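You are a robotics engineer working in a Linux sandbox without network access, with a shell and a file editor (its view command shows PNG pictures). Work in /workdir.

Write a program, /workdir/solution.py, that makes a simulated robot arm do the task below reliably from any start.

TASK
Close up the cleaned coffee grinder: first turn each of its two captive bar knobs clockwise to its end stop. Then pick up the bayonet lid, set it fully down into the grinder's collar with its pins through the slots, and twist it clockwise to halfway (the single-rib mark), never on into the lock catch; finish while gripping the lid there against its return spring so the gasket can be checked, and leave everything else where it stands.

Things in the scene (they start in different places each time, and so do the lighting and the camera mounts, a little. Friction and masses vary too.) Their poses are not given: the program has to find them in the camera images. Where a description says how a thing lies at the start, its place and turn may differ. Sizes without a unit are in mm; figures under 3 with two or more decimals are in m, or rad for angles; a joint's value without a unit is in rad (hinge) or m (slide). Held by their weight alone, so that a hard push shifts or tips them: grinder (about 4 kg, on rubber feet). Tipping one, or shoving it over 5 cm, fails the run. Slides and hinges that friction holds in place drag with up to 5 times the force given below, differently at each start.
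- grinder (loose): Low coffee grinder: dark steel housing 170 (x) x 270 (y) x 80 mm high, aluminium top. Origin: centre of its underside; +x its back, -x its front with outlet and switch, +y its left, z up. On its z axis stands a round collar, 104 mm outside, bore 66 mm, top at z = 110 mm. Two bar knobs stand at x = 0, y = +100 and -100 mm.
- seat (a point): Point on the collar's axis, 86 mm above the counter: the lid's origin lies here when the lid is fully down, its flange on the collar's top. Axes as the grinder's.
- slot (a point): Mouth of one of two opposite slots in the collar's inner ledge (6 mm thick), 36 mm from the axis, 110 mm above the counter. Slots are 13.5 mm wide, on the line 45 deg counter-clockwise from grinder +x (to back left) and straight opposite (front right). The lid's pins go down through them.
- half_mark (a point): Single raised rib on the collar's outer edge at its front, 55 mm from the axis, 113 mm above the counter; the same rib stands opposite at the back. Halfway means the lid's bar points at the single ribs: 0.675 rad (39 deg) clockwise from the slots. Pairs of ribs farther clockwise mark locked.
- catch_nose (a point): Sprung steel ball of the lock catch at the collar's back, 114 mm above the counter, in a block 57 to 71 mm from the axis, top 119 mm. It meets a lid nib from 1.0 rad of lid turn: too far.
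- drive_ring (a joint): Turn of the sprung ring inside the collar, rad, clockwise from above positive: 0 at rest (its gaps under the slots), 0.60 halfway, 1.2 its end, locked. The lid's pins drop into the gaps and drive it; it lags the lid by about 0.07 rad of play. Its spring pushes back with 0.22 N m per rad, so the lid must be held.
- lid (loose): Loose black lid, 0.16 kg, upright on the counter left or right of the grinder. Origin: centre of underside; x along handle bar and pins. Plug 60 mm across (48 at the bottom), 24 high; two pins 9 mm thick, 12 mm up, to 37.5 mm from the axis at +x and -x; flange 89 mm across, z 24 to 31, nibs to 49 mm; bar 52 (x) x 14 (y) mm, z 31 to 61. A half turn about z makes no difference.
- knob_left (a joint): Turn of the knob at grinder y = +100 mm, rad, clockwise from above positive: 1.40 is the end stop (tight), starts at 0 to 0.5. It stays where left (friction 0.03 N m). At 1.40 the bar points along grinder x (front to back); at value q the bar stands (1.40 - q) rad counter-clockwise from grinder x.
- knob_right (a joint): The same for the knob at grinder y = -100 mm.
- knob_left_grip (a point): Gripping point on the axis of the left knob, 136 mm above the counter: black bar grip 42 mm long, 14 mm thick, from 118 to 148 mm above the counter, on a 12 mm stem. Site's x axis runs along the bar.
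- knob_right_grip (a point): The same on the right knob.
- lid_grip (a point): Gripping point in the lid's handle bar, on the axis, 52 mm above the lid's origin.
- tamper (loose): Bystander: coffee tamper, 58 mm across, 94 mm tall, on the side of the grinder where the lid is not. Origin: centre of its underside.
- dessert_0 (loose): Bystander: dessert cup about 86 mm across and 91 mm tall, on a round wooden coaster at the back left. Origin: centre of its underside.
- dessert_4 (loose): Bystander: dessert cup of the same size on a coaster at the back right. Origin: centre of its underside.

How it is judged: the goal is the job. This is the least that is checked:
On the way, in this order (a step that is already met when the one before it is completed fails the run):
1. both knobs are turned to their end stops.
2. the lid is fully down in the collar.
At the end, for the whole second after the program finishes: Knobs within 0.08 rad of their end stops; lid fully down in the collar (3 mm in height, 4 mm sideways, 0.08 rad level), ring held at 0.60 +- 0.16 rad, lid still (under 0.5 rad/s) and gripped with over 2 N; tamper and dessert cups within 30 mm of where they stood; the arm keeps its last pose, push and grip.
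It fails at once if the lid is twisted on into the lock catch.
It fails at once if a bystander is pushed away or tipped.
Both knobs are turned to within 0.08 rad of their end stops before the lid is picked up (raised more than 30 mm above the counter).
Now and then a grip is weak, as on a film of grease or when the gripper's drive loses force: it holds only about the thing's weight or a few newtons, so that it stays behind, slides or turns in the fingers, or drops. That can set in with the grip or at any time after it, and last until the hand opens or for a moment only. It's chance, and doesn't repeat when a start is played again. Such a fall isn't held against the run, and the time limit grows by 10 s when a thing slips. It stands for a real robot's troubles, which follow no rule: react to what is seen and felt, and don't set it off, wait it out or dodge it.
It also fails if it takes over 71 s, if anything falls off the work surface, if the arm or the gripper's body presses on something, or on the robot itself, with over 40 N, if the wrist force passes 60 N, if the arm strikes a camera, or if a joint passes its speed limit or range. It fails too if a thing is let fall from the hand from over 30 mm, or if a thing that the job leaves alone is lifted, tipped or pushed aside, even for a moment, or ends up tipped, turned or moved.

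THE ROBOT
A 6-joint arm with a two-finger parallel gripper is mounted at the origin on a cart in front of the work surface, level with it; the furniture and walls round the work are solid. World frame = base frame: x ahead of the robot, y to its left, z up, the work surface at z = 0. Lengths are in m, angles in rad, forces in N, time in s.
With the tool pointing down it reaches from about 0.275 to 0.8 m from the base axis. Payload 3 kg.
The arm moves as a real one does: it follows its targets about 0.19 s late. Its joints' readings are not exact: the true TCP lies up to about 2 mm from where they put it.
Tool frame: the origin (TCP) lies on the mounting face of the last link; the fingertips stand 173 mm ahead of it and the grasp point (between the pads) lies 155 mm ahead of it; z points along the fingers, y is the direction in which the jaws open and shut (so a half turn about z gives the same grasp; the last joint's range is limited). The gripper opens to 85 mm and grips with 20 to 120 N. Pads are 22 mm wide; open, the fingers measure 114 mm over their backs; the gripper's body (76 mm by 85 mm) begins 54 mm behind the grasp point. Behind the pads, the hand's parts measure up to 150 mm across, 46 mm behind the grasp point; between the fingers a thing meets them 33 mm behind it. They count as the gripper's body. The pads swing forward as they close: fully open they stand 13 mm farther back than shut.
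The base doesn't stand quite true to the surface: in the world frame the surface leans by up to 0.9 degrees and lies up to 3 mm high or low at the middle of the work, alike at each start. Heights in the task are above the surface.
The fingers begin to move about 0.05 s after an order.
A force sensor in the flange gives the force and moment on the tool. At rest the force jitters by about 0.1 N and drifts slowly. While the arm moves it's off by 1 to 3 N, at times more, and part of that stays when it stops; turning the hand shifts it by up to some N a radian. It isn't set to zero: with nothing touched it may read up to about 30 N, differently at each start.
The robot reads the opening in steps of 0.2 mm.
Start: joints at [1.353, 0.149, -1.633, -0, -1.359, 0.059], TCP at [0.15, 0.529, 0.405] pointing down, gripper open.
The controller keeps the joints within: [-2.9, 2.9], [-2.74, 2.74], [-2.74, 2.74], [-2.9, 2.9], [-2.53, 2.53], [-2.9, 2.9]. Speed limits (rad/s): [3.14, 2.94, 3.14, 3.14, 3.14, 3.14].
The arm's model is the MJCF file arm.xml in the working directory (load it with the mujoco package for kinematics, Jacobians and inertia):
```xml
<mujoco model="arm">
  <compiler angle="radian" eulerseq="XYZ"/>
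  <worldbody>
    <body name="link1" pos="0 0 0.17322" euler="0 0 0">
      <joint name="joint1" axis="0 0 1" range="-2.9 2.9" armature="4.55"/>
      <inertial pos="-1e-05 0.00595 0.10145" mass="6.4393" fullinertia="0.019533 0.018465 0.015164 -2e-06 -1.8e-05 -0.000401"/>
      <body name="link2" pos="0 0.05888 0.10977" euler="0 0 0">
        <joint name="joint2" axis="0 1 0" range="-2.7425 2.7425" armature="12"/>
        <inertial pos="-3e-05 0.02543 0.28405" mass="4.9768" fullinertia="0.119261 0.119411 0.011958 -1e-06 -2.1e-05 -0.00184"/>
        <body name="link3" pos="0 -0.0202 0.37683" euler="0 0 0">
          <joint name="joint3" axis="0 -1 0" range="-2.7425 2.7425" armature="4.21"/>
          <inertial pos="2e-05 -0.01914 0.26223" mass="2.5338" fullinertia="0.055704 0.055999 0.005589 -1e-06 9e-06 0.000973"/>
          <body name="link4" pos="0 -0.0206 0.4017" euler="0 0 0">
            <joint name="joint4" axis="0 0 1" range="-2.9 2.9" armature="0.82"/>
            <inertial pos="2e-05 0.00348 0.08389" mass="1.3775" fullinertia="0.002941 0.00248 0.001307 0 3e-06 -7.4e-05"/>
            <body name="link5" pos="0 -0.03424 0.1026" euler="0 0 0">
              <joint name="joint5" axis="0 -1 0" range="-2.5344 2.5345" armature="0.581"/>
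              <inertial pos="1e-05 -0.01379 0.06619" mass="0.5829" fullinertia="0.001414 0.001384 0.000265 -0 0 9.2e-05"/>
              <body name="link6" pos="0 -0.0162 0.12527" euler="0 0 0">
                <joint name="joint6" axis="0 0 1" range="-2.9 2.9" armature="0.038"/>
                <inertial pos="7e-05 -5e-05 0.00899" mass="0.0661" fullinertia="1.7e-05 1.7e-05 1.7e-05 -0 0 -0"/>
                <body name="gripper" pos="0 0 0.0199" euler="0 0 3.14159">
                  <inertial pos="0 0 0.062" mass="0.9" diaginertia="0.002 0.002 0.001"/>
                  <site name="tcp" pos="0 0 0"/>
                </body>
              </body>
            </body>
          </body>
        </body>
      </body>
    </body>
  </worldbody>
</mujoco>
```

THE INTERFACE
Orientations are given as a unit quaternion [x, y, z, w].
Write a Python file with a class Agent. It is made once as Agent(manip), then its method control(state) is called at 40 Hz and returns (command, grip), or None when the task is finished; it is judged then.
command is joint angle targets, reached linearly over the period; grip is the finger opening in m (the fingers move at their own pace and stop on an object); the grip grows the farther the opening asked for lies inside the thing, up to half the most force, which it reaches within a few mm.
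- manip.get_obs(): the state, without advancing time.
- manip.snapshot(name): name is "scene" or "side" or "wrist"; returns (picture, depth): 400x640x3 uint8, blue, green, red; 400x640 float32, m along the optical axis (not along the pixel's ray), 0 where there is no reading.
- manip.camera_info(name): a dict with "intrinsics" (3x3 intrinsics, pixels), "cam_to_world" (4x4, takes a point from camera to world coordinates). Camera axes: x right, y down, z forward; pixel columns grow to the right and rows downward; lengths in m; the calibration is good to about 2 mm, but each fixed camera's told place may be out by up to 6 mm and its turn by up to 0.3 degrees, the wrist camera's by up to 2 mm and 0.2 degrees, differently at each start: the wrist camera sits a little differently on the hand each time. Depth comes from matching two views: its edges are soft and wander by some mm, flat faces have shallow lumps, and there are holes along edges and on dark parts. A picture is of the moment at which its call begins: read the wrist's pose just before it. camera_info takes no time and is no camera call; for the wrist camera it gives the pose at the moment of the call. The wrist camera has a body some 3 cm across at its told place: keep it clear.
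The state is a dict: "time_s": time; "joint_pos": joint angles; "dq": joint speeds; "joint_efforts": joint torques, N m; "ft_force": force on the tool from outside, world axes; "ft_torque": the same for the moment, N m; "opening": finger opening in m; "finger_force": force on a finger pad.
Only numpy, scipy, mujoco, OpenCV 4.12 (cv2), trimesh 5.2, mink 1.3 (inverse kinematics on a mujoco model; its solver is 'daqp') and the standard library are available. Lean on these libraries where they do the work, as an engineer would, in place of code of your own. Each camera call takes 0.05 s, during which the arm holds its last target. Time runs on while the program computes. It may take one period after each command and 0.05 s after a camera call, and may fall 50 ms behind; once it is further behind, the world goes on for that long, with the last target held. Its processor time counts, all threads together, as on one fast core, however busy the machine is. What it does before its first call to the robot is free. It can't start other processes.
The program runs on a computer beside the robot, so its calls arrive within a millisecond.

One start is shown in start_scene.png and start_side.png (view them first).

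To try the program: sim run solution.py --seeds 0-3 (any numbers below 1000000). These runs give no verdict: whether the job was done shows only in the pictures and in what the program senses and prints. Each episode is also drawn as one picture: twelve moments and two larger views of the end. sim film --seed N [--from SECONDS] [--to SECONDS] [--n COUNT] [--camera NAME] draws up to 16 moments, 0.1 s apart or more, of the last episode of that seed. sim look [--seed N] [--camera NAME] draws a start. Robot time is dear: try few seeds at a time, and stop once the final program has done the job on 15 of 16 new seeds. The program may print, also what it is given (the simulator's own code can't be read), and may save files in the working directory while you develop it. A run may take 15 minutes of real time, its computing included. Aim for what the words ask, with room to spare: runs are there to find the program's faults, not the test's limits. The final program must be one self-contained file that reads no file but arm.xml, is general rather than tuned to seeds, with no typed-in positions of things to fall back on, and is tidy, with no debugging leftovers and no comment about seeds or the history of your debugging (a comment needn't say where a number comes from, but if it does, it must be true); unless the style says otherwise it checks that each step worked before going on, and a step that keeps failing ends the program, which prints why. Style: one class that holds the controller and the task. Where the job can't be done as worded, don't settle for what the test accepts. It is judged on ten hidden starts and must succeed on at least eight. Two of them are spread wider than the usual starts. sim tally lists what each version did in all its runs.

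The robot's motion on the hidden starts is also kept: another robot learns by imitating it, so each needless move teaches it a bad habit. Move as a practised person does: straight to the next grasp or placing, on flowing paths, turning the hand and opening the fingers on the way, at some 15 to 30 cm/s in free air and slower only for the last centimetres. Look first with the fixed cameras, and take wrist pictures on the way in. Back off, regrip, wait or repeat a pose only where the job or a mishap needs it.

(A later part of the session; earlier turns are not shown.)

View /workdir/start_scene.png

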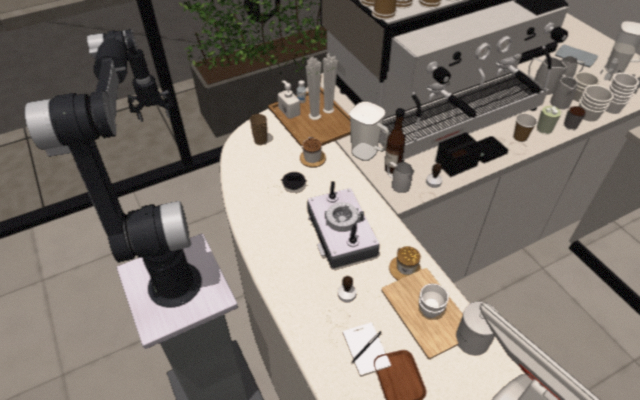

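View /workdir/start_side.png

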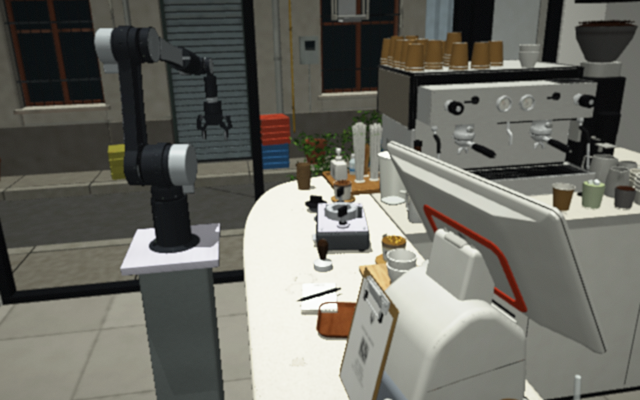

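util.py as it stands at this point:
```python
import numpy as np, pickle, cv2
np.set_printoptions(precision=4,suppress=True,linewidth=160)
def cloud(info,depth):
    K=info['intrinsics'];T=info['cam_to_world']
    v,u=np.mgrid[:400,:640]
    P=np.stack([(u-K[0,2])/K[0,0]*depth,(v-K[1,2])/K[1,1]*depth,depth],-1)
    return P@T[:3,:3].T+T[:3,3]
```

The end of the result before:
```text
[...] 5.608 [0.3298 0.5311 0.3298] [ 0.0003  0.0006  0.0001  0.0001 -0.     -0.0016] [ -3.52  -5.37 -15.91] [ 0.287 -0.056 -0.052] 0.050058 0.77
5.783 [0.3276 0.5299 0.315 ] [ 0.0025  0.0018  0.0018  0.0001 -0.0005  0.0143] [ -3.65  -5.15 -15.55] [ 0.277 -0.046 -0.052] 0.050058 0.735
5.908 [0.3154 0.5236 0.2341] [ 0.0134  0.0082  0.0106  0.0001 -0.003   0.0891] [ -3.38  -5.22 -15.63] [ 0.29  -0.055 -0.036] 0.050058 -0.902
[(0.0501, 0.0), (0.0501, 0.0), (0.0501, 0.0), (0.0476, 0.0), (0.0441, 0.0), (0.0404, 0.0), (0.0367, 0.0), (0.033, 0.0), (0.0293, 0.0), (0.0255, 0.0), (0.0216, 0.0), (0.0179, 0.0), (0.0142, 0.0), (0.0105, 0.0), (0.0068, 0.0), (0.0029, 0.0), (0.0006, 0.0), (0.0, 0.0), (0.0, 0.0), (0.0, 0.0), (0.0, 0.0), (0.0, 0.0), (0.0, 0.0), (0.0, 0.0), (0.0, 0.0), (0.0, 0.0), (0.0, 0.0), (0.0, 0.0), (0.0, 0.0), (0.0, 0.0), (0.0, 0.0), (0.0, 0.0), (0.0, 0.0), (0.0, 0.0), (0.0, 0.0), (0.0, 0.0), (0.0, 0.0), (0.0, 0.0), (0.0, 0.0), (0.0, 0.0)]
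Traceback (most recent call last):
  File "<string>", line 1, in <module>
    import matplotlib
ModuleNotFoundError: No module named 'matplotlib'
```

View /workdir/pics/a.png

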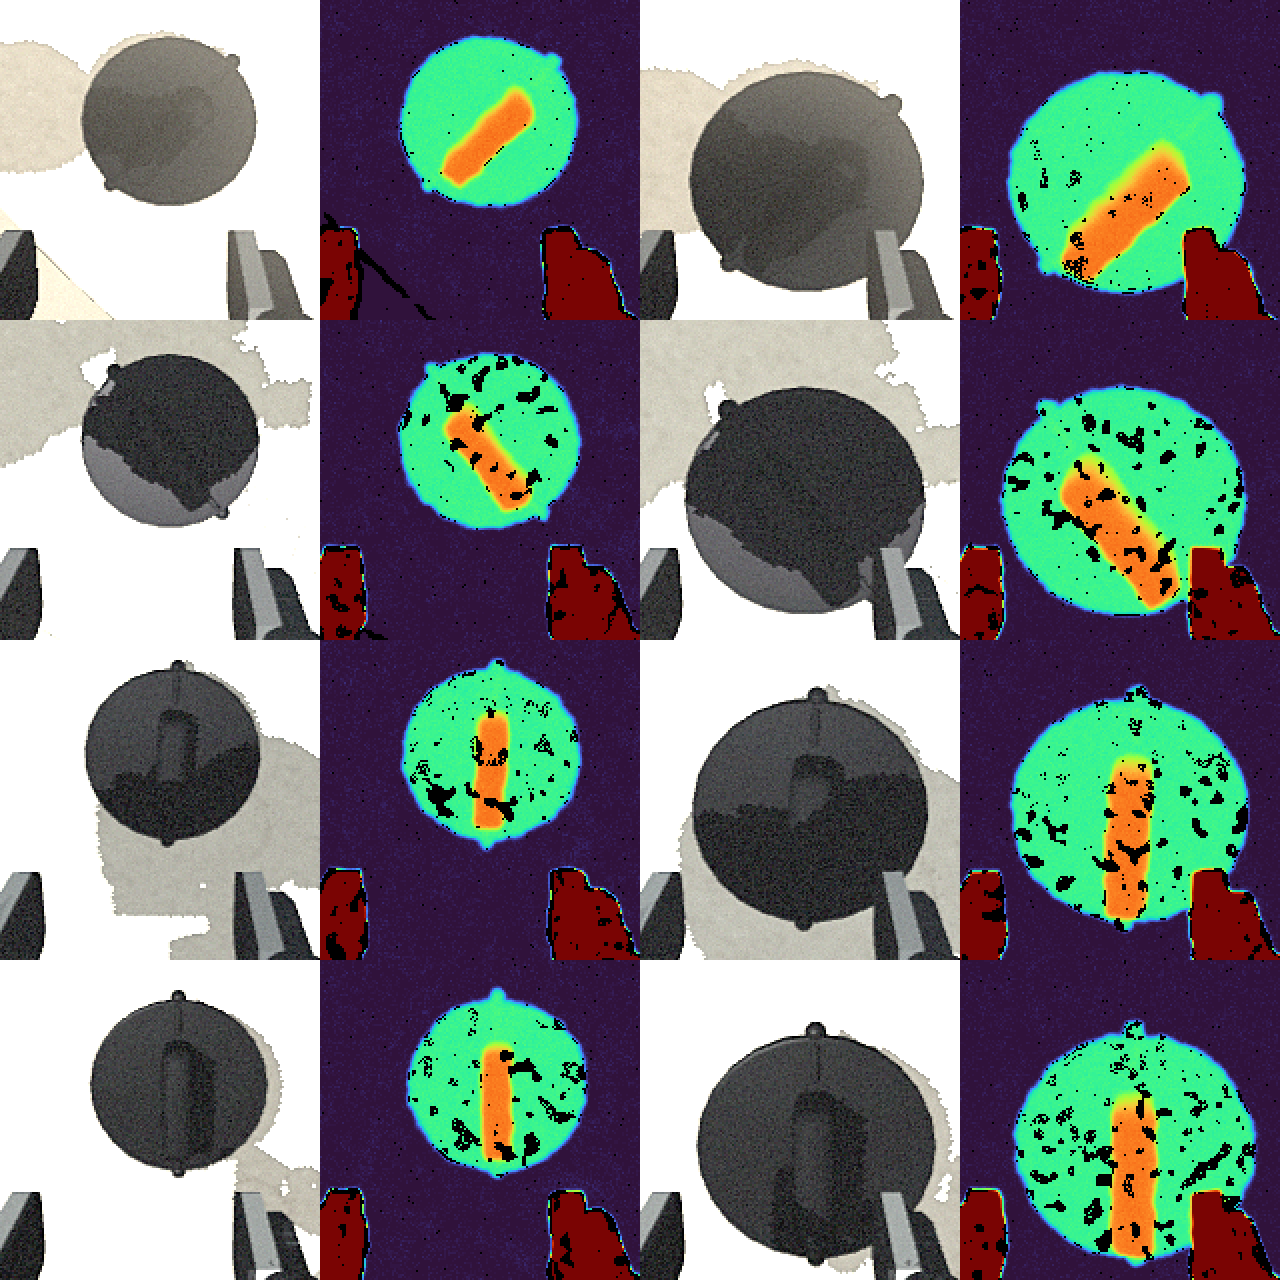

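```bash
cd /workdir; cat > an2.py <<'E'
from util import *
import mujoco,glob
m=mujoco.MjModel.from_xml_path('arm.xml');D=mujoco.MjData(m)
ims=[]
def tips(info,dep,X,op):
    P=cloud({'intrinsics':info['intrinsics'],'cam_to_world':X},dep)
    k=(dep>0)&(P[...,2]<0.18)&(P[...,2]>0.14)&(abs(P[...,0])<0.02)
    o=[]
    for s in(-1,1):
        Q=P[k&(s*P[...,1]>0)];zt=np.percentile(Q[:,2],97)
        Q=Q[(Q[:,2]<zt-0.003)&(Q[:,2]>zt-0.025)]
        inner=Q[abs(Q[:,0])<0.006];yi=np.median(inner[:,1])
        fr=Q[(s*(Q[:,1]-yi)>0.003)&(s*(Q[:,1]-yi)<0.010)]
        o+=[np.median(fr[:,0]),yi,zt]
    o=np.array(o)*1000
    return o.round(1),((o[:3]+o[3:])/2).round(2)
for i in range(8):
    d=pickle.load(open(f'data/s{i}.pkl','rb'));info,im,dep=d['wrist']
    D.qpos[:]=d['st']['joint_pos'];mujoco.mj_forward(m,D)
    T=np.eye(4);T[:3,:3]=D.site_xmat[0].reshape(3,3);T[:3,3]=D.site_xpos[0]
    X=np.linalg.inv(T)@info['cam_to_world'];print(i,X[:3,3],*tips(info,dep,X,0.085))
for i,f in enumerate(['630_085','540_-34','655_090','560_035']):
    d=pickle.load(open(f'data/w_{f}.pkl','rb'))
    for info,im,dep in d['w'][:7]: print(i,*tips(info,dep,X,0.05))
E
python an2.py
```

```text
0 [0.0792 0.0118 0.0311] [  9.4 -42.6 163.2   9.6  43.  164.3] [  9.52   0.24 163.73]
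1 [0.0792 0.0118 0.0311] [  9.8 -44.6 161.6   9.7  41.1 168.1] [  9.76  -1.74 164.88]
2 [0.0792 0.0118 0.0311] [  9.3 -42.7 165.4   9.   42.4 164.4] [  9.15  -0.14 164.87]
3 [0.0792 0.0118 0.0311] [ 10.8 -43.  162.   10.5  42.2 169. ] [ 10.66  -0.37 165.49]
4 [0.0792 0.0118 0.0311] [ 10.3 -43.6 162.9  10.5  42.4 165.8] [ 10.42  -0.6  164.33]
5 [0.0792 0.0118 0.0311] [ 11.9 -42.8 163.8  12.   42.8 164.3] [ 11.95  -0.03 164.06]
6 [0.0792 0.0118 0.0311] [ 10.4 -42.7 163.   10.5  43.  169.5] [ 10.41   0.11 166.21]
7 [0.0792 0.0118 0.0311] [ 10.4 -43.9 163.6  10.5  41.8 166.7] [ 10.45  -1.   165.15]
0 [  9.4 -25.  167.9   3.2  34.7 170.7] [  6.29   4.88 169.29]
0 [  9.3 -25.  170.5   0.4  35.2 174. ] [  4.85   5.11 172.22]
0 [  9.4 -25.  170.6   3.6  34.3 172.7] [  6.51   4.65 171.69]
0 [  9.3 -25.  170.6  -2.   35.4 174.9] [  3.67   5.21 172.73]
0 [  9.3 -25.  168.5   2.2  34.7 172.4] [  5.77   4.88 170.45]
0 [  9.5 -25.1 169.6   1.3  35.  172.9] [  5.36   4.96 171.24]
0 [  9.3 -25.1 167.8   2.6  34.8 169.4] [  5.94   4.88 168.6 ]
1 [  9.8 -26.8 168.9   5.   32.2 170.5] [  7.39   2.73 169.71]
1 [  9.8 -26.7 170.1   1.1  32.9 170.1] [  5.44   3.11 170.11]
1 [  9.8 -26.9 168.6   4.5  32.3 169.6] [  7.15   2.73 169.09]
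1 [  9.6 -27.  172.    4.   32.2 170.3] [  6.82   2.61 171.14]
1 [  9.8 -26.8 170.3   4.1  32.1 169.2] [  6.94   2.66 169.77]
1 [  9.6 -26.8 169.7   5.7  31.5 169. ] [  7.65   2.33 169.34]
1 [  9.8 -26.8 171.    4.3  32.2 170.9] [  7.04   2.7  170.92]
2 [  9.4 -25.3 169.1   1.   34.6 170.2] [  5.17   4.62 169.68]
2 [  9.3 -25.  168.9   0.2  34.5 171.9] [  4.74   4.71 170.37]
2 [  9.4 -25.1 170.2   0.8  34.1 173.5] [  5.12   4.51 171.84]
2 [  9.3 -25.2 169.5   0.5  34.2 174.1] [  4.87   4.51 171.8 ]
2 [  9.3 -25.1 171.6   2.6  34.1 173.6] [  5.95   4.5  172.59]
2 [  9.4 -25.2 168.9   0.8  34.4 174.7] [  5.08   4.61 171.82]
2 [  9.4 -25.1 170.3   3.3  34.  172. ] [  6.33   4.47 171.16]
3 [ 10.8 -25.4 167.6   9.8  24.9 169.6] [ 10.27  -0.25 168.62]
3 [ 10.7 -25.4 170.9  10.6  24.7 171.6] [ 10.65  -0.37 171.28]
3 [ 10.9 -25.3 171.7   9.8  24.8 171.1] [ 10.32  -0.26 171.39]
3 [ 10.8 -25.3 170.9  10.4  24.7 171.9] [ 10.56  -0.32 171.37]
3 [ 10.8 -25.4 171.5   9.9  24.7 171.5] [ 10.34  -0.35 171.5 ]
3 [ 10.8 -25.4 169.3  10.6  24.6 169.3] [ 10.73  -0.35 169.31]
3 [ 10.9 -25.5 170.8  10.7  24.8 173.3] [ 10.8   -0.33 172.08]
```

```bash
cd /workdir; cat > solution.py <<'E'
"""Close the coffee grinder: tighten both knobs, seat the lid and hold it twisted halfway."""
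from types import SimpleNamespace

import cv2
import mink
import mujoco
import numpy as np
from scipy.optimize import least_squares
from scipy.spatial.transform import Rotation


class Agent:
    """Controller and task.

    The task is a generator that yields once per control period. It moves the hand by adding
    smooth strokes that overlap in time, so paths flow and a picture can correct them in flight.
    A pose is [x, y, z, yaw, tilt about x, tilt about y] of a frame whose z points up. The hand's
    frame lies at the grasp point, with x along a gripped bar and y across the jaws.
    """

    DT = 0.025
    SPEED = 0.21            # mean speed in free air
    TURN_SPEED = 1.2        # mean turning speed of the hand
    FORCE_LIMIT = 25.0      # a push this hard ends a move

    GRASP_DEPTH = 0.155     # flange to grasp point
    TIP_DEPTH = 0.018       # grasp point to fingertips
    PAD_WIDTH = 0.022
    BAR = 0.014             # thickness of the knobs' bars and the lid's
    WIDE, NARROW = 0.060, 0.034
    KNOB_SQUEEZE, LID_SQUEEZE = 0.012, 0.006

    HOUSING = np.array([0.085, 0.135])      # half sizes
    HOUSING_TOP, COLLAR_TOP, KNOB_TOP = 0.080, 0.110, 0.148
    COLLAR_RADII = (0.033, 0.052)
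    KNOB_OFFSET, KNOB_GRIP = 0.100, 0.138
    KNOB_START = 1.15       # middle of the range of a loose bar's angle from grinder x
    SLOT_ANGLE, HALFWAY = np.pi / 4, 0.675

    # The lid's frame lies at the centre of its flange's top face.
    LID_RADIUS, LID_FLANGE, LID_DEPTH = 0.0445, 0.007, 0.031
    LID_GRIP, LID_BAR_TOP = 0.023, 0.030

    def __init__(self, manip):
        cv2.setNumThreads(1)
        self.manip = manip
        model = mujoco.MjModel.from_xml_path("arm.xml")
        self.sensed = mink.Configuration(model)
        self.planned = mink.Configuration(model)
        self.ik_task = mink.FrameTask("tcp", "site", position_cost=1.0, orientation_cost=0.3)
        self.ik_limits = [mink.ConfigurationLimit(model, min_distance_from_limits=0.03)]
        self.tcp_to_hand = np.diag([1.0, -1.0, -1.0, 1.0])      # its own inverse
        self.tcp_to_hand[2, 3] = self.GRASP_DEPTH
        self.rng = np.random.default_rng(0)

        self.state = self.hand = self.target = self.goal = None
        self.strokes = []
        self.clock = 0.0
        self.grip = 0.085
        self.wrench = self.wrench_zero = None
        self.camera_shift = np.zeros(3)

        self.counter = np.zeros(3)      # z = a x + b y + c
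        self.collar = None              # pose of the collar's top, with the grinder's yaw
        self.lid = None
        self.task = self.close_grinder()

    # ------------------------------------------------------------------ controller

    def control(self, state):
        self.sense(state)
        try:
            next(self.task)
        except StopIteration:
            return None
        except RuntimeError as reason:
            print(f"Giving up: {reason}.")
            return None
        return self.joint_targets(), self.grip

    def sense(self, state):
        """Update the hand's frame and the smoothed wrench, in the hand's axes."""
        self.state = state
        self.hand = self.hand_frame(state["joint_pos"])
        axes = self.hand[:3, :3]
        wrench = np.r_[state["ft_force"] @ axes, state["ft_torque"] @ axes]
        if self.target is None:
            self.planned.update(np.array(state["joint_pos"]))
            self.target = self.goal = self.pose(self.hand)
            self.wrench = self.wrench_zero = wrench
        self.wrench = 0.5 * (self.wrench + wrench)

    def hand_frame(self, joints):
        self.sensed.update(np.array(joints))
        return self.sensed.get_transform_frame_to_world("tcp", "site").as_matrix() @ self.tcp_to_hand

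    def joint_targets(self):
        """Advance the strokes, making up gently for time spent on pictures, and solve the IK."""
        now = self.state["time_s"] + self.DT
        self.clock = min(now, self.clock + 1.4 * self.DT)
        self.strokes = [s for s in self.strokes if self.clock < s[0] + s[1]]
        self.target = self.goal.copy()
        for start, duration, step in self.strokes:
            phase = max(0.0, (self.clock - start) / duration)
            self.target -= step * 0.5 * (1 + np.cos(np.pi * phase))
        self.ik_task.set_target(mink.SE3.from_matrix(self.frame(self.target) @ self.tcp_to_hand))
        before = self.planned.q.copy()
        for _ in range(2):
            step = mink.solve_ik(self.planned, [self.ik_task], 1.0, "daqp", 1e-6, limits=self.ik_limits)
            self.planned.integrate_inplace(step, 1.0)
        step = self.planned.q - before
        self.planned.update(before + step / max(1.0, np.abs(step).max() / (2.7 * self.DT)))
        return self.planned.q.copy()

    def stroke(self, goal, duration, delay=0.0):
        """Add a stroke that takes the hand on from the present goal to a new one."""
        self.strokes.append((self.clock + delay, duration, goal - self.goal))
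        self.goal = goal.copy()

    def halt(self):
        """Drop all strokes and hold the hand where it is."""
        self.strokes = []
        self.goal = self.pose(self.hand, self.target[3])

    def arch(self, goal, height, clear=0.0, overlap=0.4):
        """Go to goal over the given height, moving sideways only once above the height clear."""
        wait = 0.0
        rise = height - self.goal[2]
        if rise > 0:
            duration = 0.25 + rise / 0.3
            share = np.clip((clear - self.goal[2]) / rise, 0, 1)
            wait = duration * np.arccos(1 - 2 * share) / np.pi
            self.stroke(self.goal + [0, 0, rise, 0, 0, 0], duration)
        above = np.r_[goal[:2], height, goal[3:]]
        step = above - self.goal
        across = 0.15 + max(np.linalg.norm(step[:3]) / self.SPEED, np.linalg.norm(step[3:]) / self.TURN_SPEED, 0.2)
        self.stroke(above, across, wait)
        down = 0.35 + abs(height - goal[2]) / 0.3
        self.stroke(goal, down, wait + across - min(overlap, down, across))

    def pause(self, seconds):
        for _ in range(round(seconds / self.DT)):
            yield

    def arrived(self, tolerance=0.001):
        error = self.pose(self.hand, self.goal[3]) - self.goal
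        close = np.linalg.norm(error[:3]) < tolerance and np.linalg.norm(error[3:]) < 15 * tolerance
        return not self.strokes and (close or np.abs(self.state["dq"]).max() < 0.004)

    def tare(self):
        self.wrench_zero = self.wrench

    def force(self):
        """Force at the fingers. Its sideways part comes from the moments, which are the cleaner signal."""
        wrench = self.wrench - self.wrench_zero
        return np.array([-wrench[4] / self.GRASP_DEPTH, wrench[3] / self.GRASP_DEPTH, wrench[2]])

    def torque(self):
        """Moment that resists a clockwise turn."""
        return self.wrench[5] - self.wrench_zero[5]

    def comply(self, slack=(1.0, 1.0, 8.0)):
        """Give way, for one period, to the part of the force that exceeds the slack."""
        force = self.force()
        excess = force - np.clip(force, -np.array(slack), slack)
        self.goal[:3] += self.hand[:3, :3] @ np.clip(2e-4 * excess, -0.01, 0.01) * self.DT

    # ------------------------------------------------------------------ geometry

    @staticmethod
    def frame(pose):
        frame = np.eye(4)
        frame[:3, :3] = Rotation.from_euler("zxy", pose[3:]).as_matrix()
        frame[:3, 3] = pose[:3]
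        return frame

    @classmethod
    def pose(cls, frame, near_yaw=0.0):
        pose = np.r_[frame[:3, 3], Rotation.from_matrix(frame[:3, :3]).as_euler("zxy")]
        pose[3] = cls.nearest(pose[3], near_yaw, 2 * np.pi)
        return pose

    @staticmethod
    def nearest(angle, reference, period=np.pi):
        return reference + (angle - reference + period / 2) % period - period / 2

    @classmethod
    def moved(cls, pose, x=0.0, y=0.0, z=0.0, yaw=0.0):
        """The pose shifted along its own axes and turned about its own z."""
        return pose + np.r_[cls.frame(pose)[:3, :3] @ [x, y, z], yaw, 0, 0]

    @staticmethod
    def local(points, frame):
        return (points - frame[:3, 3].astype(points.dtype)) @ frame[:3, :3].astype(points.dtype)

    def on_counter(self, x, y, height, yaw):
        """A pose square to the counter, at the given height above it."""
        a, b, c = self.counter
        return np.array([x, y, a * x + b * y + c + height, yaw, b, -a])

    def knob_top(self, side):
        """Where a loose knob is expected; side is +1 for the left one and -1 for the right."""
        return self.moved(self.collar, y=side * self.KNOB_OFFSET, z=self.KNOB_TOP - self.COLLAR_TOP,
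                          yaw=self.KNOB_START)

    # ------------------------------------------------------------------ vision

    def picture(self, name):
        """Take a picture and lift it to world points, marking those that are not on the hand."""
        hand = self.hand_frame(self.manip.get_obs()["joint_pos"])
        info = self.manip.camera_info(name)
        image, depth = self.manip.snapshot(name)
        k, camera = np.array(info["intrinsics"]), np.array(info["cam_to_world"])
        eye = camera[:3, 3] + (hand[:3, :3] @ self.camera_shift if name == "wrist" else 0)
        to_ray = (camera[:3, :3] @ np.linalg.inv(k)).astype(np.float32)
        rows, columns = (np.arange(n, dtype=np.float32) for n in depth.shape)
        rays = (columns[:, None] * to_ray[:, 0] + to_ray[:, 2]) + rows[:, None, None] * to_ray[:, 1]
        points = rays * depth[..., None] + eye.astype(np.float32)
        in_hand = self.local(points, hand)
        x, y, z = np.moveaxis(in_hand, -1, 0)
        own = ((z > -self.TIP_DEPTH - 0.004) & (np.abs(x) < 0.018 + 0.5 * np.maximum(z, 0)) & (np.abs(y) < 0.08)
               & ((np.abs(y) > self.state["opening"] / 2 - 0.004) | (z > 0.025)))
        return SimpleNamespace(eye=eye, rays=rays, points=points, in_hand=in_hand, hand=hand,
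                               grey=cv2.cvtColor(image, cv2.COLOR_BGR2GRAY),
                               own=own & (depth > 0), valid=(depth > 0) & ~own)

    def calibrate_wrist_camera(self, view):
        """Find the error of the camera's told place from where it sees the open pads."""
        points = view.in_hand[view.own]
        points = points[np.abs(points[:, 2] - 0.005) < 0.010]
        corners = []
        for side in (-1, 1):
            pad = points[side * points[:, 1] > 0]
            inner = pad[np.abs(pad[:, 0]) < 0.006]
            if len(inner) < 10:
                return
            y = np.median(inner[:, 1])
            front = pad[np.abs(side * (pad[:, 1] - y) - 0.0065) < 0.0035]
            if len(front) < 10:
                return
            corners.append([np.median(front[:, 0]), y, 0])
        self.camera_shift = np.clip([self.PAD_WIDTH / 2, 0, 0] - np.mean(corners, 0), -0.003, 0.003)

    def fit_counter(self, view):
        points = view.points[::4, ::4][view.valid[::4, ::4]]
        points = points[(points[:, 0] > 0.22) & (np.hypot(points[:, 0], points[:, 1]) < 0.8)]
        basis = np.c_[points[:, :2], np.ones(len(points))]
        for tolerance in (0.03, 0.012, 0.006, 0.004):
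            flat = np.abs(points[:, 2] - basis @ self.counter) < tolerance
            if flat.sum() > 300:
                self.counter = np.linalg.lstsq(basis[flat], points[flat, 2], rcond=None)[0]

    def height(self, points):
        a, b, c = map(float, self.counter)
        return points[..., 2] - a * points[..., 0] - b * points[..., 1] - c

    def survey(self, view):
        """Rough poses of the collar and the lid (None if unseen), by matching shapes in a plan view."""
        cell, reach = 0.005, 0.85
        size = int(reach / cell) + 2
        points, grey = view.points[view.valid], view.grey[view.valid]
        near = (points[:, 0] > 0.2) & (np.hypot(points[:, 0], points[:, 1]) < reach) & (np.abs(points[:, 2] - 0.08) < 0.12)
        points, grey = points[near], grey[near]
        height = self.height(points)
        dark = grey < 0.5 * np.median(grey[np.abs(height) < 0.005])
        row, column = np.round((points[:, :2] + [0, reach]) / cell).astype(int).T

        def count(weights):
            plan = np.bincount(row * 2 * size + column, weights, 2 * size * size)
            return cv2.GaussianBlur(plan.reshape(size, -1).astype(np.float32), (0, 0), 0.8)

        def mean(plan, shape):
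            return cv2.filter2D(plan, -1, (shape / shape.sum()).astype(np.float32), borderType=cv2.BORDER_CONSTANT)

        def peak(scores):
            _, score, _, (j, i) = cv2.minMaxLoc(scores)
            return score, i * cell, j * cell - reach

        total = count(None) + 0.02
        plateau = count((height > 0.065) & (height < 0.125)) / total
        x, y = np.mgrid[-38:39, -38:39] * cell
        matches = []
        for yaw in np.arange(-1.2, 1.21, 0.06):
            c, s = np.cos(yaw), np.sin(yaw)
            outside = np.maximum(np.abs(c * x + s * y) - self.HOUSING[0], np.abs(c * y - s * x) - self.HOUSING[1])
            matches.append((*peak(mean(plateau, outside < 0) - mean(plateau, np.abs(outside - 0.01) < 0.01)), yaw))
        score, *place, yaw = max(matches)
        collar = self.on_counter(*place, self.COLLAR_TOP, yaw) if score > 0.45 else None

        radius = np.hypot(x, y)
        disc = mean(count((height > 0.015) & (height < 0.07) & dark) / total, radius < self.LID_RADIUS)
        score, *place = peak(disc - 0.7 * mean(count(height > 0.02) / total, np.abs(radius - 0.0625) < 0.0075))
        if score < 0.2:
            return collar, None
        lid = self.on_counter(*place, self.LID_DEPTH, yaw + self.SLOT_ANGLE)
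        bar = points[(np.linalg.norm(points[:, :2] - place, axis=1) < 0.04) & (height > 0.046)]
        if len(bar) > 15:
            lid[3] = self.nearest(self.long_axis(bar), lid[3])
        return collar, lid

    @staticmethod
    def long_axis(points):
        x, y = np.linalg.eigh(np.cov(points[:, :2].T))[1][:, 1]
        return np.arctan2(y, x)

    def rim(self, view, frame, level, face, below):
        """Points (x, y in frame) where a face, at z = level, ends above something lower."""
        kernel = cv2.getStructuringElement(cv2.MORPH_ELLIPSE, (5, 5))
        inner = cv2.erode((~below).astype(np.uint8), np.ones((3, 3), np.uint8)) > 0
        edge = ~below & ~inner & (cv2.dilate(face.astype(np.uint8), kernel) > 0)
        edge &= cv2.dilate(view.own.astype(np.uint8), np.ones((11, 11), np.uint8)) == 0
        eye, rays = self.local(view.eye, frame), view.rays[edge] @ frame[:3, :3]
        return eye[:2] + rays[:, :2] * (level - eye[2]) / rays[:, 2:]

    def measure_grinder(self, view):
        """Refine the collar's pose from the outlines of housing and collar; True if the collar showed well."""
        self.fit_counter(view)
        guess = self.on_counter(*self.collar[:2], self.COLLAR_TOP, self.collar[3])
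        frame = self.frame(guess)
        x, y, z = np.moveaxis(self.local(view.points, frame), -1, 0)
        level = self.HOUSING_TOP - self.COLLAR_TOP
        deck = (view.valid & (np.abs(z - level) < 0.003)
                & (np.abs(x) < self.HOUSING[0] + 0.03) & (np.abs(y) < self.HOUSING[1] + 0.03))
        outline = self.rim(view, frame, level, deck, view.valid & (z < level - 0.005))[::3]
        if len(outline) < 40:
            return False

        def off_housing(p):
            c, s = np.cos(p[2]), np.sin(p[2])
            return (np.abs((outline - p[:2]) @ [[c, -s], [s, c]]) - self.HOUSING).max(1)

        fit = np.zeros(3)
        for scale in (0.01, 0.0015):
            fit = least_squares(off_housing, fit, loss="cauchy", f_scale=scale, x_scale=[1, 1, 10], max_nfev=12).x
        self.collar = self.moved(guess, fit[0], fit[1], yaw=fit[2])

        ring = view.valid & (np.abs(z) < 0.003) & (np.hypot(x - float(fit[0]), y - float(fit[1])) < 0.06)
        if ring.sum() < 1000:
            return False
        level = float(np.median(z[ring]))
        edge = self.rim(view, frame, level, ring, view.valid & (z < level - 0.005))[::2]

        def off_collar(p):
            radius = np.linalg.norm(edge - p[:2], axis=1)
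            return np.abs(radius - np.mean(self.COLLAR_RADII)) - np.ptp(self.COLLAR_RADII) / 2 - p[2]

        centre = least_squares(off_collar, [*fit[:2], 0], loss="cauchy", f_scale=0.001, max_nfev=12).x
        self.collar = self.moved(guess, centre[0], centre[1], level, fit[2])
        return True

    def measure_knob(self, view, side):
        """Pose of the top of a knob's bar, or None."""
        guess = self.knob_top(side)
        high = view.valid & (np.abs(self.height(view.points) - self.KNOB_TOP + 0.002) < 0.006)
        high &= cv2.dilate(view.own.astype(np.uint8), np.ones((9, 9), np.uint8)) == 0
        bar = self.local(view.points[high], self.frame(guess))
        bar = bar[np.hypot(bar[:, 0], bar[:, 1]) < 0.028]
        if len(bar) < 150:
            return None
        return self.moved(guess, yaw=self.nearest(self.long_axis(bar), -0.45))

    def measure_lid(self, view, guess, reach=0.07, held=False):
        """Pose of the lid, upright or tilted, within reach of the guess, or None."""
        height = self.height(view.points)
        white = np.percentile(view.grey[::4, ::4], 80)
        dark = view.valid & (view.grey < 0.42 * white) & (height > 0.004)
        points = view.points[dark]
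        points = points[np.linalg.norm(points - guess[:3], axis=1) < reach]
        if len(points) < 500:
            return None

        # The flange is the plane that holds most of the dark points.
        sample = points[self.rng.integers(len(points), size=1000)].astype(float)
        a, b, c = sample[:300].reshape(3, -1, 3)
        normals = np.cross(b - a, c - a)
        normals /= np.linalg.norm(normals, axis=1, keepdims=True) + 1e-12
        inliers = (np.abs(sample @ normals.T - (a * normals).sum(1)) < 0.0015) & (np.abs(normals[:, 2]) > 0.4)
        flange = sample[inliers[:, inliers.sum(0).argmax()]]
        if len(flange) < 100:
            return None
        normal = np.linalg.eigh(np.cov(flange.T))[1][:, 0]
        normal *= np.sign(normal[2])
        pose = np.r_[np.mean(flange, 0), guess[3], -np.arcsin(normal[1]), np.arctan2(normal[0], normal[2])]
        frame = self.frame(pose)

        x, y, z = np.moveaxis(self.local(view.points, frame), -1, 0)
        face = dark & (np.abs(z) < 0.003) & (np.hypot(x, y) < 0.08)
        edge = self.rim(view, frame, 0.0, face, view.valid & (z < -0.005))
        if len(edge) < 60:
            return None
        centre = np.zeros(2)
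        for scale in (0.01, 0.001):
            fit = least_squares(lambda p: np.linalg.norm(edge - p, axis=1) - self.LID_RADIUS, centre,
                                loss="cauchy", f_scale=scale, max_nfev=15)
            centre = fit.x
        if np.sum(np.abs(fit.fun) < 0.0015) < max(50, 0.4 * len(edge)):
            return None
        pose = self.moved(pose, *centre)
        if held:
            return pose
        bar = self.local(points, self.frame(pose))
        bar = bar[(np.abs(bar[:, 2] - self.LID_BAR_TOP) < 0.005) & (np.hypot(bar[:, 0], bar[:, 1]) < 0.032)]
        if len(bar) < 60:
            return None
        pose[3] = self.nearest(pose[3] + self.long_axis(bar), guess[3])
        return pose

    def in_sight(self, pose, radius):
        """Whether the wrist camera sees a disc round the pose past the fingers."""
        eye = self.local(np.array(self.manip.camera_info("wrist")["cam_to_world"])[:3, 3], self.hand)
        turn = np.arange(8) * np.pi / 4
        rays = self.local(pose[:3], self.hand) + radius * np.c_[np.cos(turn), np.sin(turn), 0 * turn] - eye
        x, y, _ = (eye + rays * (-self.TIP_DEPTH - eye[2]) / rays[:, 2:]).T
        between = (np.abs(y) < self.state["opening"] / 2) & (x > -0.04)
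        return np.all(between | (x > self.PAD_WIDTH / 2))

    def picture_in_passing(self, pose, radius, distance):
        """Take a wrist picture as soon as the hand is near the pose and has it in sight."""
        while not self.arrived(0.003):
            if np.linalg.norm(self.hand[:2, 3] - pose[:2]) < distance and self.in_sight(pose, radius):
                break
            yield
        return self.picture("wrist")

    # ------------------------------------------------------------------ task

    def close_grinder(self):
        self.calibrate_wrist_camera(self.picture("wrist"))
        for name in ("scene", "scene", "side"):
            view = self.picture(name)
            self.fit_counter(view)
            self.collar, self.lid = self.survey(view)
            if self.collar is not None and self.lid is not None:
                break
        else:
            raise RuntimeError("the fixed cameras don't show both grinder and lid")
        yield
        self.clock = self.state["time_s"]

        lid_side = np.sign(self.local(self.lid[:3], self.frame(self.collar))[1])
        yield from self.tighten_knob(-lid_side, over_collar=False)
        yield from self.tighten_knob(lid_side, over_collar=True)
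        yield from self.fit_lid()
        print("Both knobs are at their stops and the lid is seated and held at halfway.")

    def holding(self):
        """Whether a bar lies flat between the pads and is squeezed firmly."""
        return abs(self.state["opening"] - self.BAR) < 0.0015 and self.state["finger_force"] > 10

    def grasp(self, pose, squeeze):
        """Come down on a bar and close on it; True if it is held."""
        self.tare()
        step = pose - self.goal
        self.stroke(pose, 0.3 + max(np.linalg.norm(step[:3]) / 0.2, np.linalg.norm(step[3:]) / self.TURN_SPEED),
                    max([0.0] + [start + duration - self.clock - 0.35 for start, duration, _ in self.strokes]))
        while not self.arrived(0.003):
            if np.linalg.norm(self.hand[:3, 3] - pose[:3]) < 0.03:
                self.grip = self.NARROW
            if np.linalg.norm(self.force()) > 15:
                self.halt()
                return False
            yield
        self.grip = squeeze
        firm = 0
        for _ in range(round(0.9 / self.DT)):
            if self.state["opening"] > self.BAR + 0.008 and self.state["finger_force"] < 0.5:
                self.tare()
            self.comply()
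            firm = firm + 1 if self.holding() else 0
            if firm == 3:
                return True
            yield
        return False

    def release(self):
        self.grip = self.WIDE
        for _ in range(round(0.6 / self.DT)):
            if self.state["opening"] > self.BAR + 0.004 and self.state["finger_force"] < 0.5:
                break
            yield

    def tighten_knob(self, side, over_collar):
        name = "left" if side > 0 else "right"
        top = self.knob_top(side)
        self.grip = self.WIDE
        self.arch(self.moved(top, z=0.035), top[2] + 0.075, clear=top[2] + 0.022)
        if over_collar:
            self.measure_grinder((yield from self.picture_in_passing(self.collar, 0.0, 0.02)))
        for attempt in range(4):
            view = yield from self.picture_in_passing(self.knob_top(side), 0.023, 0.05)
            if attempt or not over_collar:
                self.measure_grinder(view)
            knob = self.measure_knob(view, side)
            if knob is None:
                trouble = "is not to be seen"
            elif not (yield from self.grasp(self.moved(knob, z=self.KNOB_GRIP - self.KNOB_TOP), self.KNOB_SQUEEZE)):
                trouble = "is not gripped firmly"
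            elif not (yield from self.turn_to_stop()):
                trouble = "did not reach its stop"
            else:
                yield from self.release()
                return
            print(f"The {name} knob {trouble}.")
            yield from self.release()
            self.stroke(np.r_[self.moved(self.knob_top(side), z=0.035)[:3], self.goal[3:]], 0.4)
            while not self.arrived(0.01):
                yield
        raise RuntimeError(f"the {name} knob {trouble}")

    def turn_to_stop(self):
        """Turn the gripped knob briskly, then feel for its stop; True if it is met where it should be."""
        stop = self.collar[3]
        swing = max(0.0, self.goal[3] - stop - 0.06)
        self.stroke(self.moved(self.goal, yaw=-swing), 0.15 + swing / self.TURN_SPEED)
        while self.holding() and self.goal[3] > stop - 0.15:
            yaw = self.pose(self.hand, stop)[3]
            if self.torque() > (0.28 if yaw < stop + 0.06 else 0.8):
                self.halt()
                return yaw < stop + 0.06
            if self.target[3] < stop + 0.1:
                self.goal[3] -= 0.2 * self.DT
            self.comply()
            yield
        self.halt()
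        return False

    def fit_lid(self):
        over_knobs = self.collar[2] + self.KNOB_TOP - self.COLLAR_TOP
        self.arch(self.moved(self.lid, z=0.075), over_knobs + 0.04, clear=over_knobs + 0.022, overlap=0.5)
        view = yield from self.picture_in_passing(self.lid, 0.035, 0.06)
        self.lid = self.measure_lid(view, self.lid)
        if self.lid is None:
            raise RuntimeError("no lid")
        if not (yield from self.grasp(self.moved(self.lid, z=self.LID_GRIP), self.LID_SQUEEZE)):
            raise RuntimeError("no grip")
        seat = self.moved(self.collar, z=self.LID_FLANGE, yaw=self.SLOT_ANGLE)
        hang = self.LID_GRIP + self.LID_DEPTH
        self.arch(self.moved(seat, z=self.LID_GRIP + 0.028), over_knobs + hang + 0.015, clear=over_knobs + hang - 0.04, overlap=0.25)
        while np.linalg.norm(self.hand[:2, 3] - seat[:2]) > 0.1:
            yield
        view = self.picture("wrist")
        lid = self.measure_lid(view, self.moved(self.pose(view.hand), z=-self.LID_GRIP), held=True)
        if lid is None:
            raise RuntimeError("lid lost")
        hold = self.pose(np.linalg.inv(view.hand) @ self.frame(lid))
        print("hold", hold)
        hold[[1, 3, 4, 5]] = 0
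        down = self.pose(self.frame(seat) @ np.linalg.inv(self.frame(hold)), seat[3])
        self.stroke(self.moved(down, z=0.028), 0.4)
        while self.target[2] - self.goal[2] > 0.004:
            yield
        self.tare()
        self.stroke(self.moved(down, z=0.001), 1.2)
        for _ in range(150):
            if self.force()[2] > 5:
                break
            if not self.strokes:
                self.goal[2] -= 0.004 * self.DT
            self.comply()
            yield
        print("gap", self.hand[2, 3] - down[2])
        self.halt()
        if self.hand[2, 3] - down[2] > 0.003:
            raise RuntimeError("blocked")
        self.stroke(self.moved(self.goal, yaw=-self.HALFWAY), 1.0)
        while not self.arrived():
            self.comply()
            yield
        yield from self.pause(0.3)
E
cat > devtail.py <<'E'

import pickle as _pk, time as _tm
np.set_printoptions(precision=4,suppress=True,linewidth=160)
_B=Agent
class Agent(_B):
    def __init__(s,m):
        s._log=[];s._pics=[]
        class M:
            get_obs=staticmethod(m.get_obs);camera_info=staticmethod(m.camera_info)
            @staticmethod
            def snapshot(n):
                o=m.get_obs();i=m.camera_info(n);r=m.snapshot(n)
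                s._pics.append(dict(name=n,obs=o,info=i,im=r[0],dep=r[1],collar=s.collar,lid=s.lid,counter=s.counter,shift=s.camera_shift));return r
        super().__init__(M)
        for n in ('survey','measure_grinder','measure_knob','measure_lid'):
            def w(*a,_f=getattr(s,n),_n=n,**k):
                t=_tm.process_time();r=_f(*a,**k)
                if _n=='survey' and not hasattr(s,'_id'): s._id='%03d_%03d'%(r[0][0]*1000,abs(s._pics[0]['obs']['ft_force'][0])*100)
                if VERB: print('%.2f'%s.state['time_s'],_n,r,s.collar if _n=='measure_grinder' else '','%dms'%((_tm.process_time()-t)*1000))
                return r
            setattr(s,n,w)
        for n in ('grasp','turn_to_stop','carry_lid','seat_lid','twist_lid'):
            if not hasattr(s,n): continue
            def g(*a,_f=getattr(s,n),_n=n,**k):
                r=yield from _f(*a,**k)
                p=s.pose(np.linalg.inv(s.frame(s.collar))@s.hand)
                if VERB or _n!='grasp': print('%.2f'%s.state['time_s'],_n,r,'rel',p[:4],'F',s.force().round(1),'T %.2f op %.4f ff %.0f'%(s.torque(),s.state['opening'],s.state['finger_force']))
                return r
            setattr(s,n,g)
    def control(s,st):
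        r=super().control(st)
        s._log.append(np.r_[st['time_s'],s.pose(s.hand),s.target,s.force(),s.torque(),st['opening'],st['finger_force'],s.grip])
        if r is None:
            s.picture('wrist')
            f='data/r_%s.pkl'%s._id;print(f,s.camera_shift)
            _pk.dump(dict(log=np.array(s._log),pics=s._pics),open(f,'wb'))
        return r
E
cat > dev.sh <<'E'
(cat solution.py; echo "VERB=${V:-1}"; cat devtail.py $X) > dev.py; sim run dev.py --seeds $1
E
cat > lg.py <<'E'
from util import *
import sys
L=pickle.load(open(f'data/r_{sys.argv[1]}.pkl','rb'))['log'];a,b,n=float(sys.argv[2]),float(sys.argv[3]),int(sys.argv[4])
v=np.r_[0,np.linalg.norm(np.diff(L[:,1:4],axis=0),axis=1)/np.diff(L[:,0])]
for r,s in list(zip(L,v))[::n]:
    if a<=r[0]<=b: print('%5.2f p %6.1f %6.1f %6.1f y %6.3f v %.2f| e %5.1f %5.1f %5.1f %6.3f| F %5.1f %5.1f %5.1f T %5.2f| op %4.1f ff %4.1f g %2.0f'%(r[0],*r[1:4]*1e3,r[4],s,*(r[7:10]-r[1:4])*1e3,r[10]-r[4],*r[13:17],r[17]*1e3,r[18],r[19]*1e3))
E
bash dev.sh 0-1
```

```text
seed 0: ran (18.81 s, 0.18 s of it while the program computed)
  peaks (forces smoothed over 0.04 s; joint_speed as a share of its limit): {'wrist_N': 18.35, 'joint_speed': 0.46}
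  printed:
    0.00 survey (array([ 0.63  ,  0.085 ,  0.1187, -0.3   , -0.0052,  0.0019]), array([ 0.475 ,  0.275 ,  0.039 ,  0.6256, -0.0052,  0.0019]))  183ms
    3.61 measure_grinder True [ 0.6362  0.0831  0.1092 -0.2839 -0.0084  0.0074] 20ms
    3.61 measure_knob [ 0.6084 -0.0126  0.1482  0.6683 -0.0084  0.0074]  0ms
    4.66 grasp True rel [ 0.0006 -0.0998  0.0293  0.9529] F [-0.4  1.9  7.4] T -0.04 op 0.0132 ff 52
    5.98 turn_to_stop True rel [ 0.0009 -0.1003  0.0294 -0.0109] F [-1.1 -0.3  6.7] T 0.43 op 0.0132 ff 52
    7.01 measure_grinder True [ 0.6375  0.083   0.1091 -0.28   -0.0063  0.0065] 16ms
    7.28 measure_knob [ 0.6654  0.1794  0.1464  0.7096 -0.0063  0.0065]  0ms
    8.31 grasp True rel [0.0003 0.1001 0.0291 0.99  ] F [-4.6  1.5  9.6] T -0.06 op 0.0132 ff 52
    9.71 turn_to_stop True rel [ 0.0003  0.0999  0.029  -0.0159] F [ 1.1 -8.8 15. ] T 0.41 op 0.0132 ff 53
    11.01 measure_lid [ 0.4763  0.2739  0.0293  0.5472 -0.0057  0.0033]  11ms
    12.16 grasp True rel [-0.2074  0.1406 -0.0555  0.8282] F [-0.9  2.  18.1] T -0.00 op 0.0128 ff 63
    13.61 measure_lid [ 0.5763  0.1554  0.1922  0.5237 -0.003   0.0075]  8ms
    hold [-0.0016 -0.0003 -0.0246  0.      0.0032  0.0037]
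    gap -3.6685299263927718e-06
    Both knobs are at their stops and the lid is seated and held at halfway.
    data/r_630_604.pkl [0.0015 0.0002 0.    ]
seed 1: ran (20.65 s, 0.17 s of it while the program computed)
  peaks (forces smoothed over 0.04 s; joint_speed as a share of its limit): {'wrist_N': 31.31, 'joint_speed': 0.49}
  printed:
    0.00 survey (array([ 0.535 , -0.035 ,  0.1128,  0.3   , -0.0098, -0.0014]), array([ 0.415 ,  0.345 ,  0.0299, -0.3632, -0.0098, -0.0014]))  181ms
    3.92 measure_grinder True [ 0.5357 -0.0393  0.1104  0.277  -0.0113  0.0053] 18ms
    3.92 measure_knob [ 0.5632 -0.1351  0.1494  1.4584 -0.0113  0.0053]  4ms
    4.90 grasp True rel [ 0.     -0.1     0.0293  1.1818] F [ 3.  17.3 19.7] T 0.04 op 0.0132 ff 53
    6.47 turn_to_stop True rel [-0.0003 -0.1002  0.0294 -0.0184] F [ 3.1 -4.8 13.4] T 0.35 op 0.0132 ff 53
    7.47 measure_grinder True [ 0.5364 -0.0388  0.1106  0.2752 -0.0098  0.006 ] 16ms
    7.78 measure_knob [ 0.5095  0.0578  0.1478  1.5259 -0.0098  0.006 ]  0ms
    8.82 grasp True rel [0.0001 0.0997 0.0289 1.2508] F [-2.   8.9 12.8] T -0.10 op 0.0132 ff 53
    10.43 turn_to_stop True rel [-0.0006  0.1002  0.0289 -0.0124] F [ 3.9 -0.8 10.3] T 0.37 op 0.0132 ff 53
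    12.10 measure_lid [ 0.4125  0.345   0.0288 -0.1622 -0.0066  0.003 ]  15ms
    13.35 grasp True rel [-0.0139  0.4043 -0.0547 -0.4368] F [-1.7  0.  17.5] T 0.00 op 0.0128 ff 64
    15.45 measure_lid [ 0.5069  0.0519  0.191   0.8029 -0.0095  0.0123]  8ms
    hold [ 0.      0.0001 -0.0244  0.      0.0003  0.0073]
    gap 0.0002130935445144866
    Both knobs are at their stops and the lid is seated and held at halfway.
    data/r_535_158.pkl [ 0.0013 -0.0018  0.    ]
seed 0 drawn, picture: /workdir/pics/film_14_0.png
seed 1 drawn, picture: /workdir/pics/film_14_1.png
2 run
```

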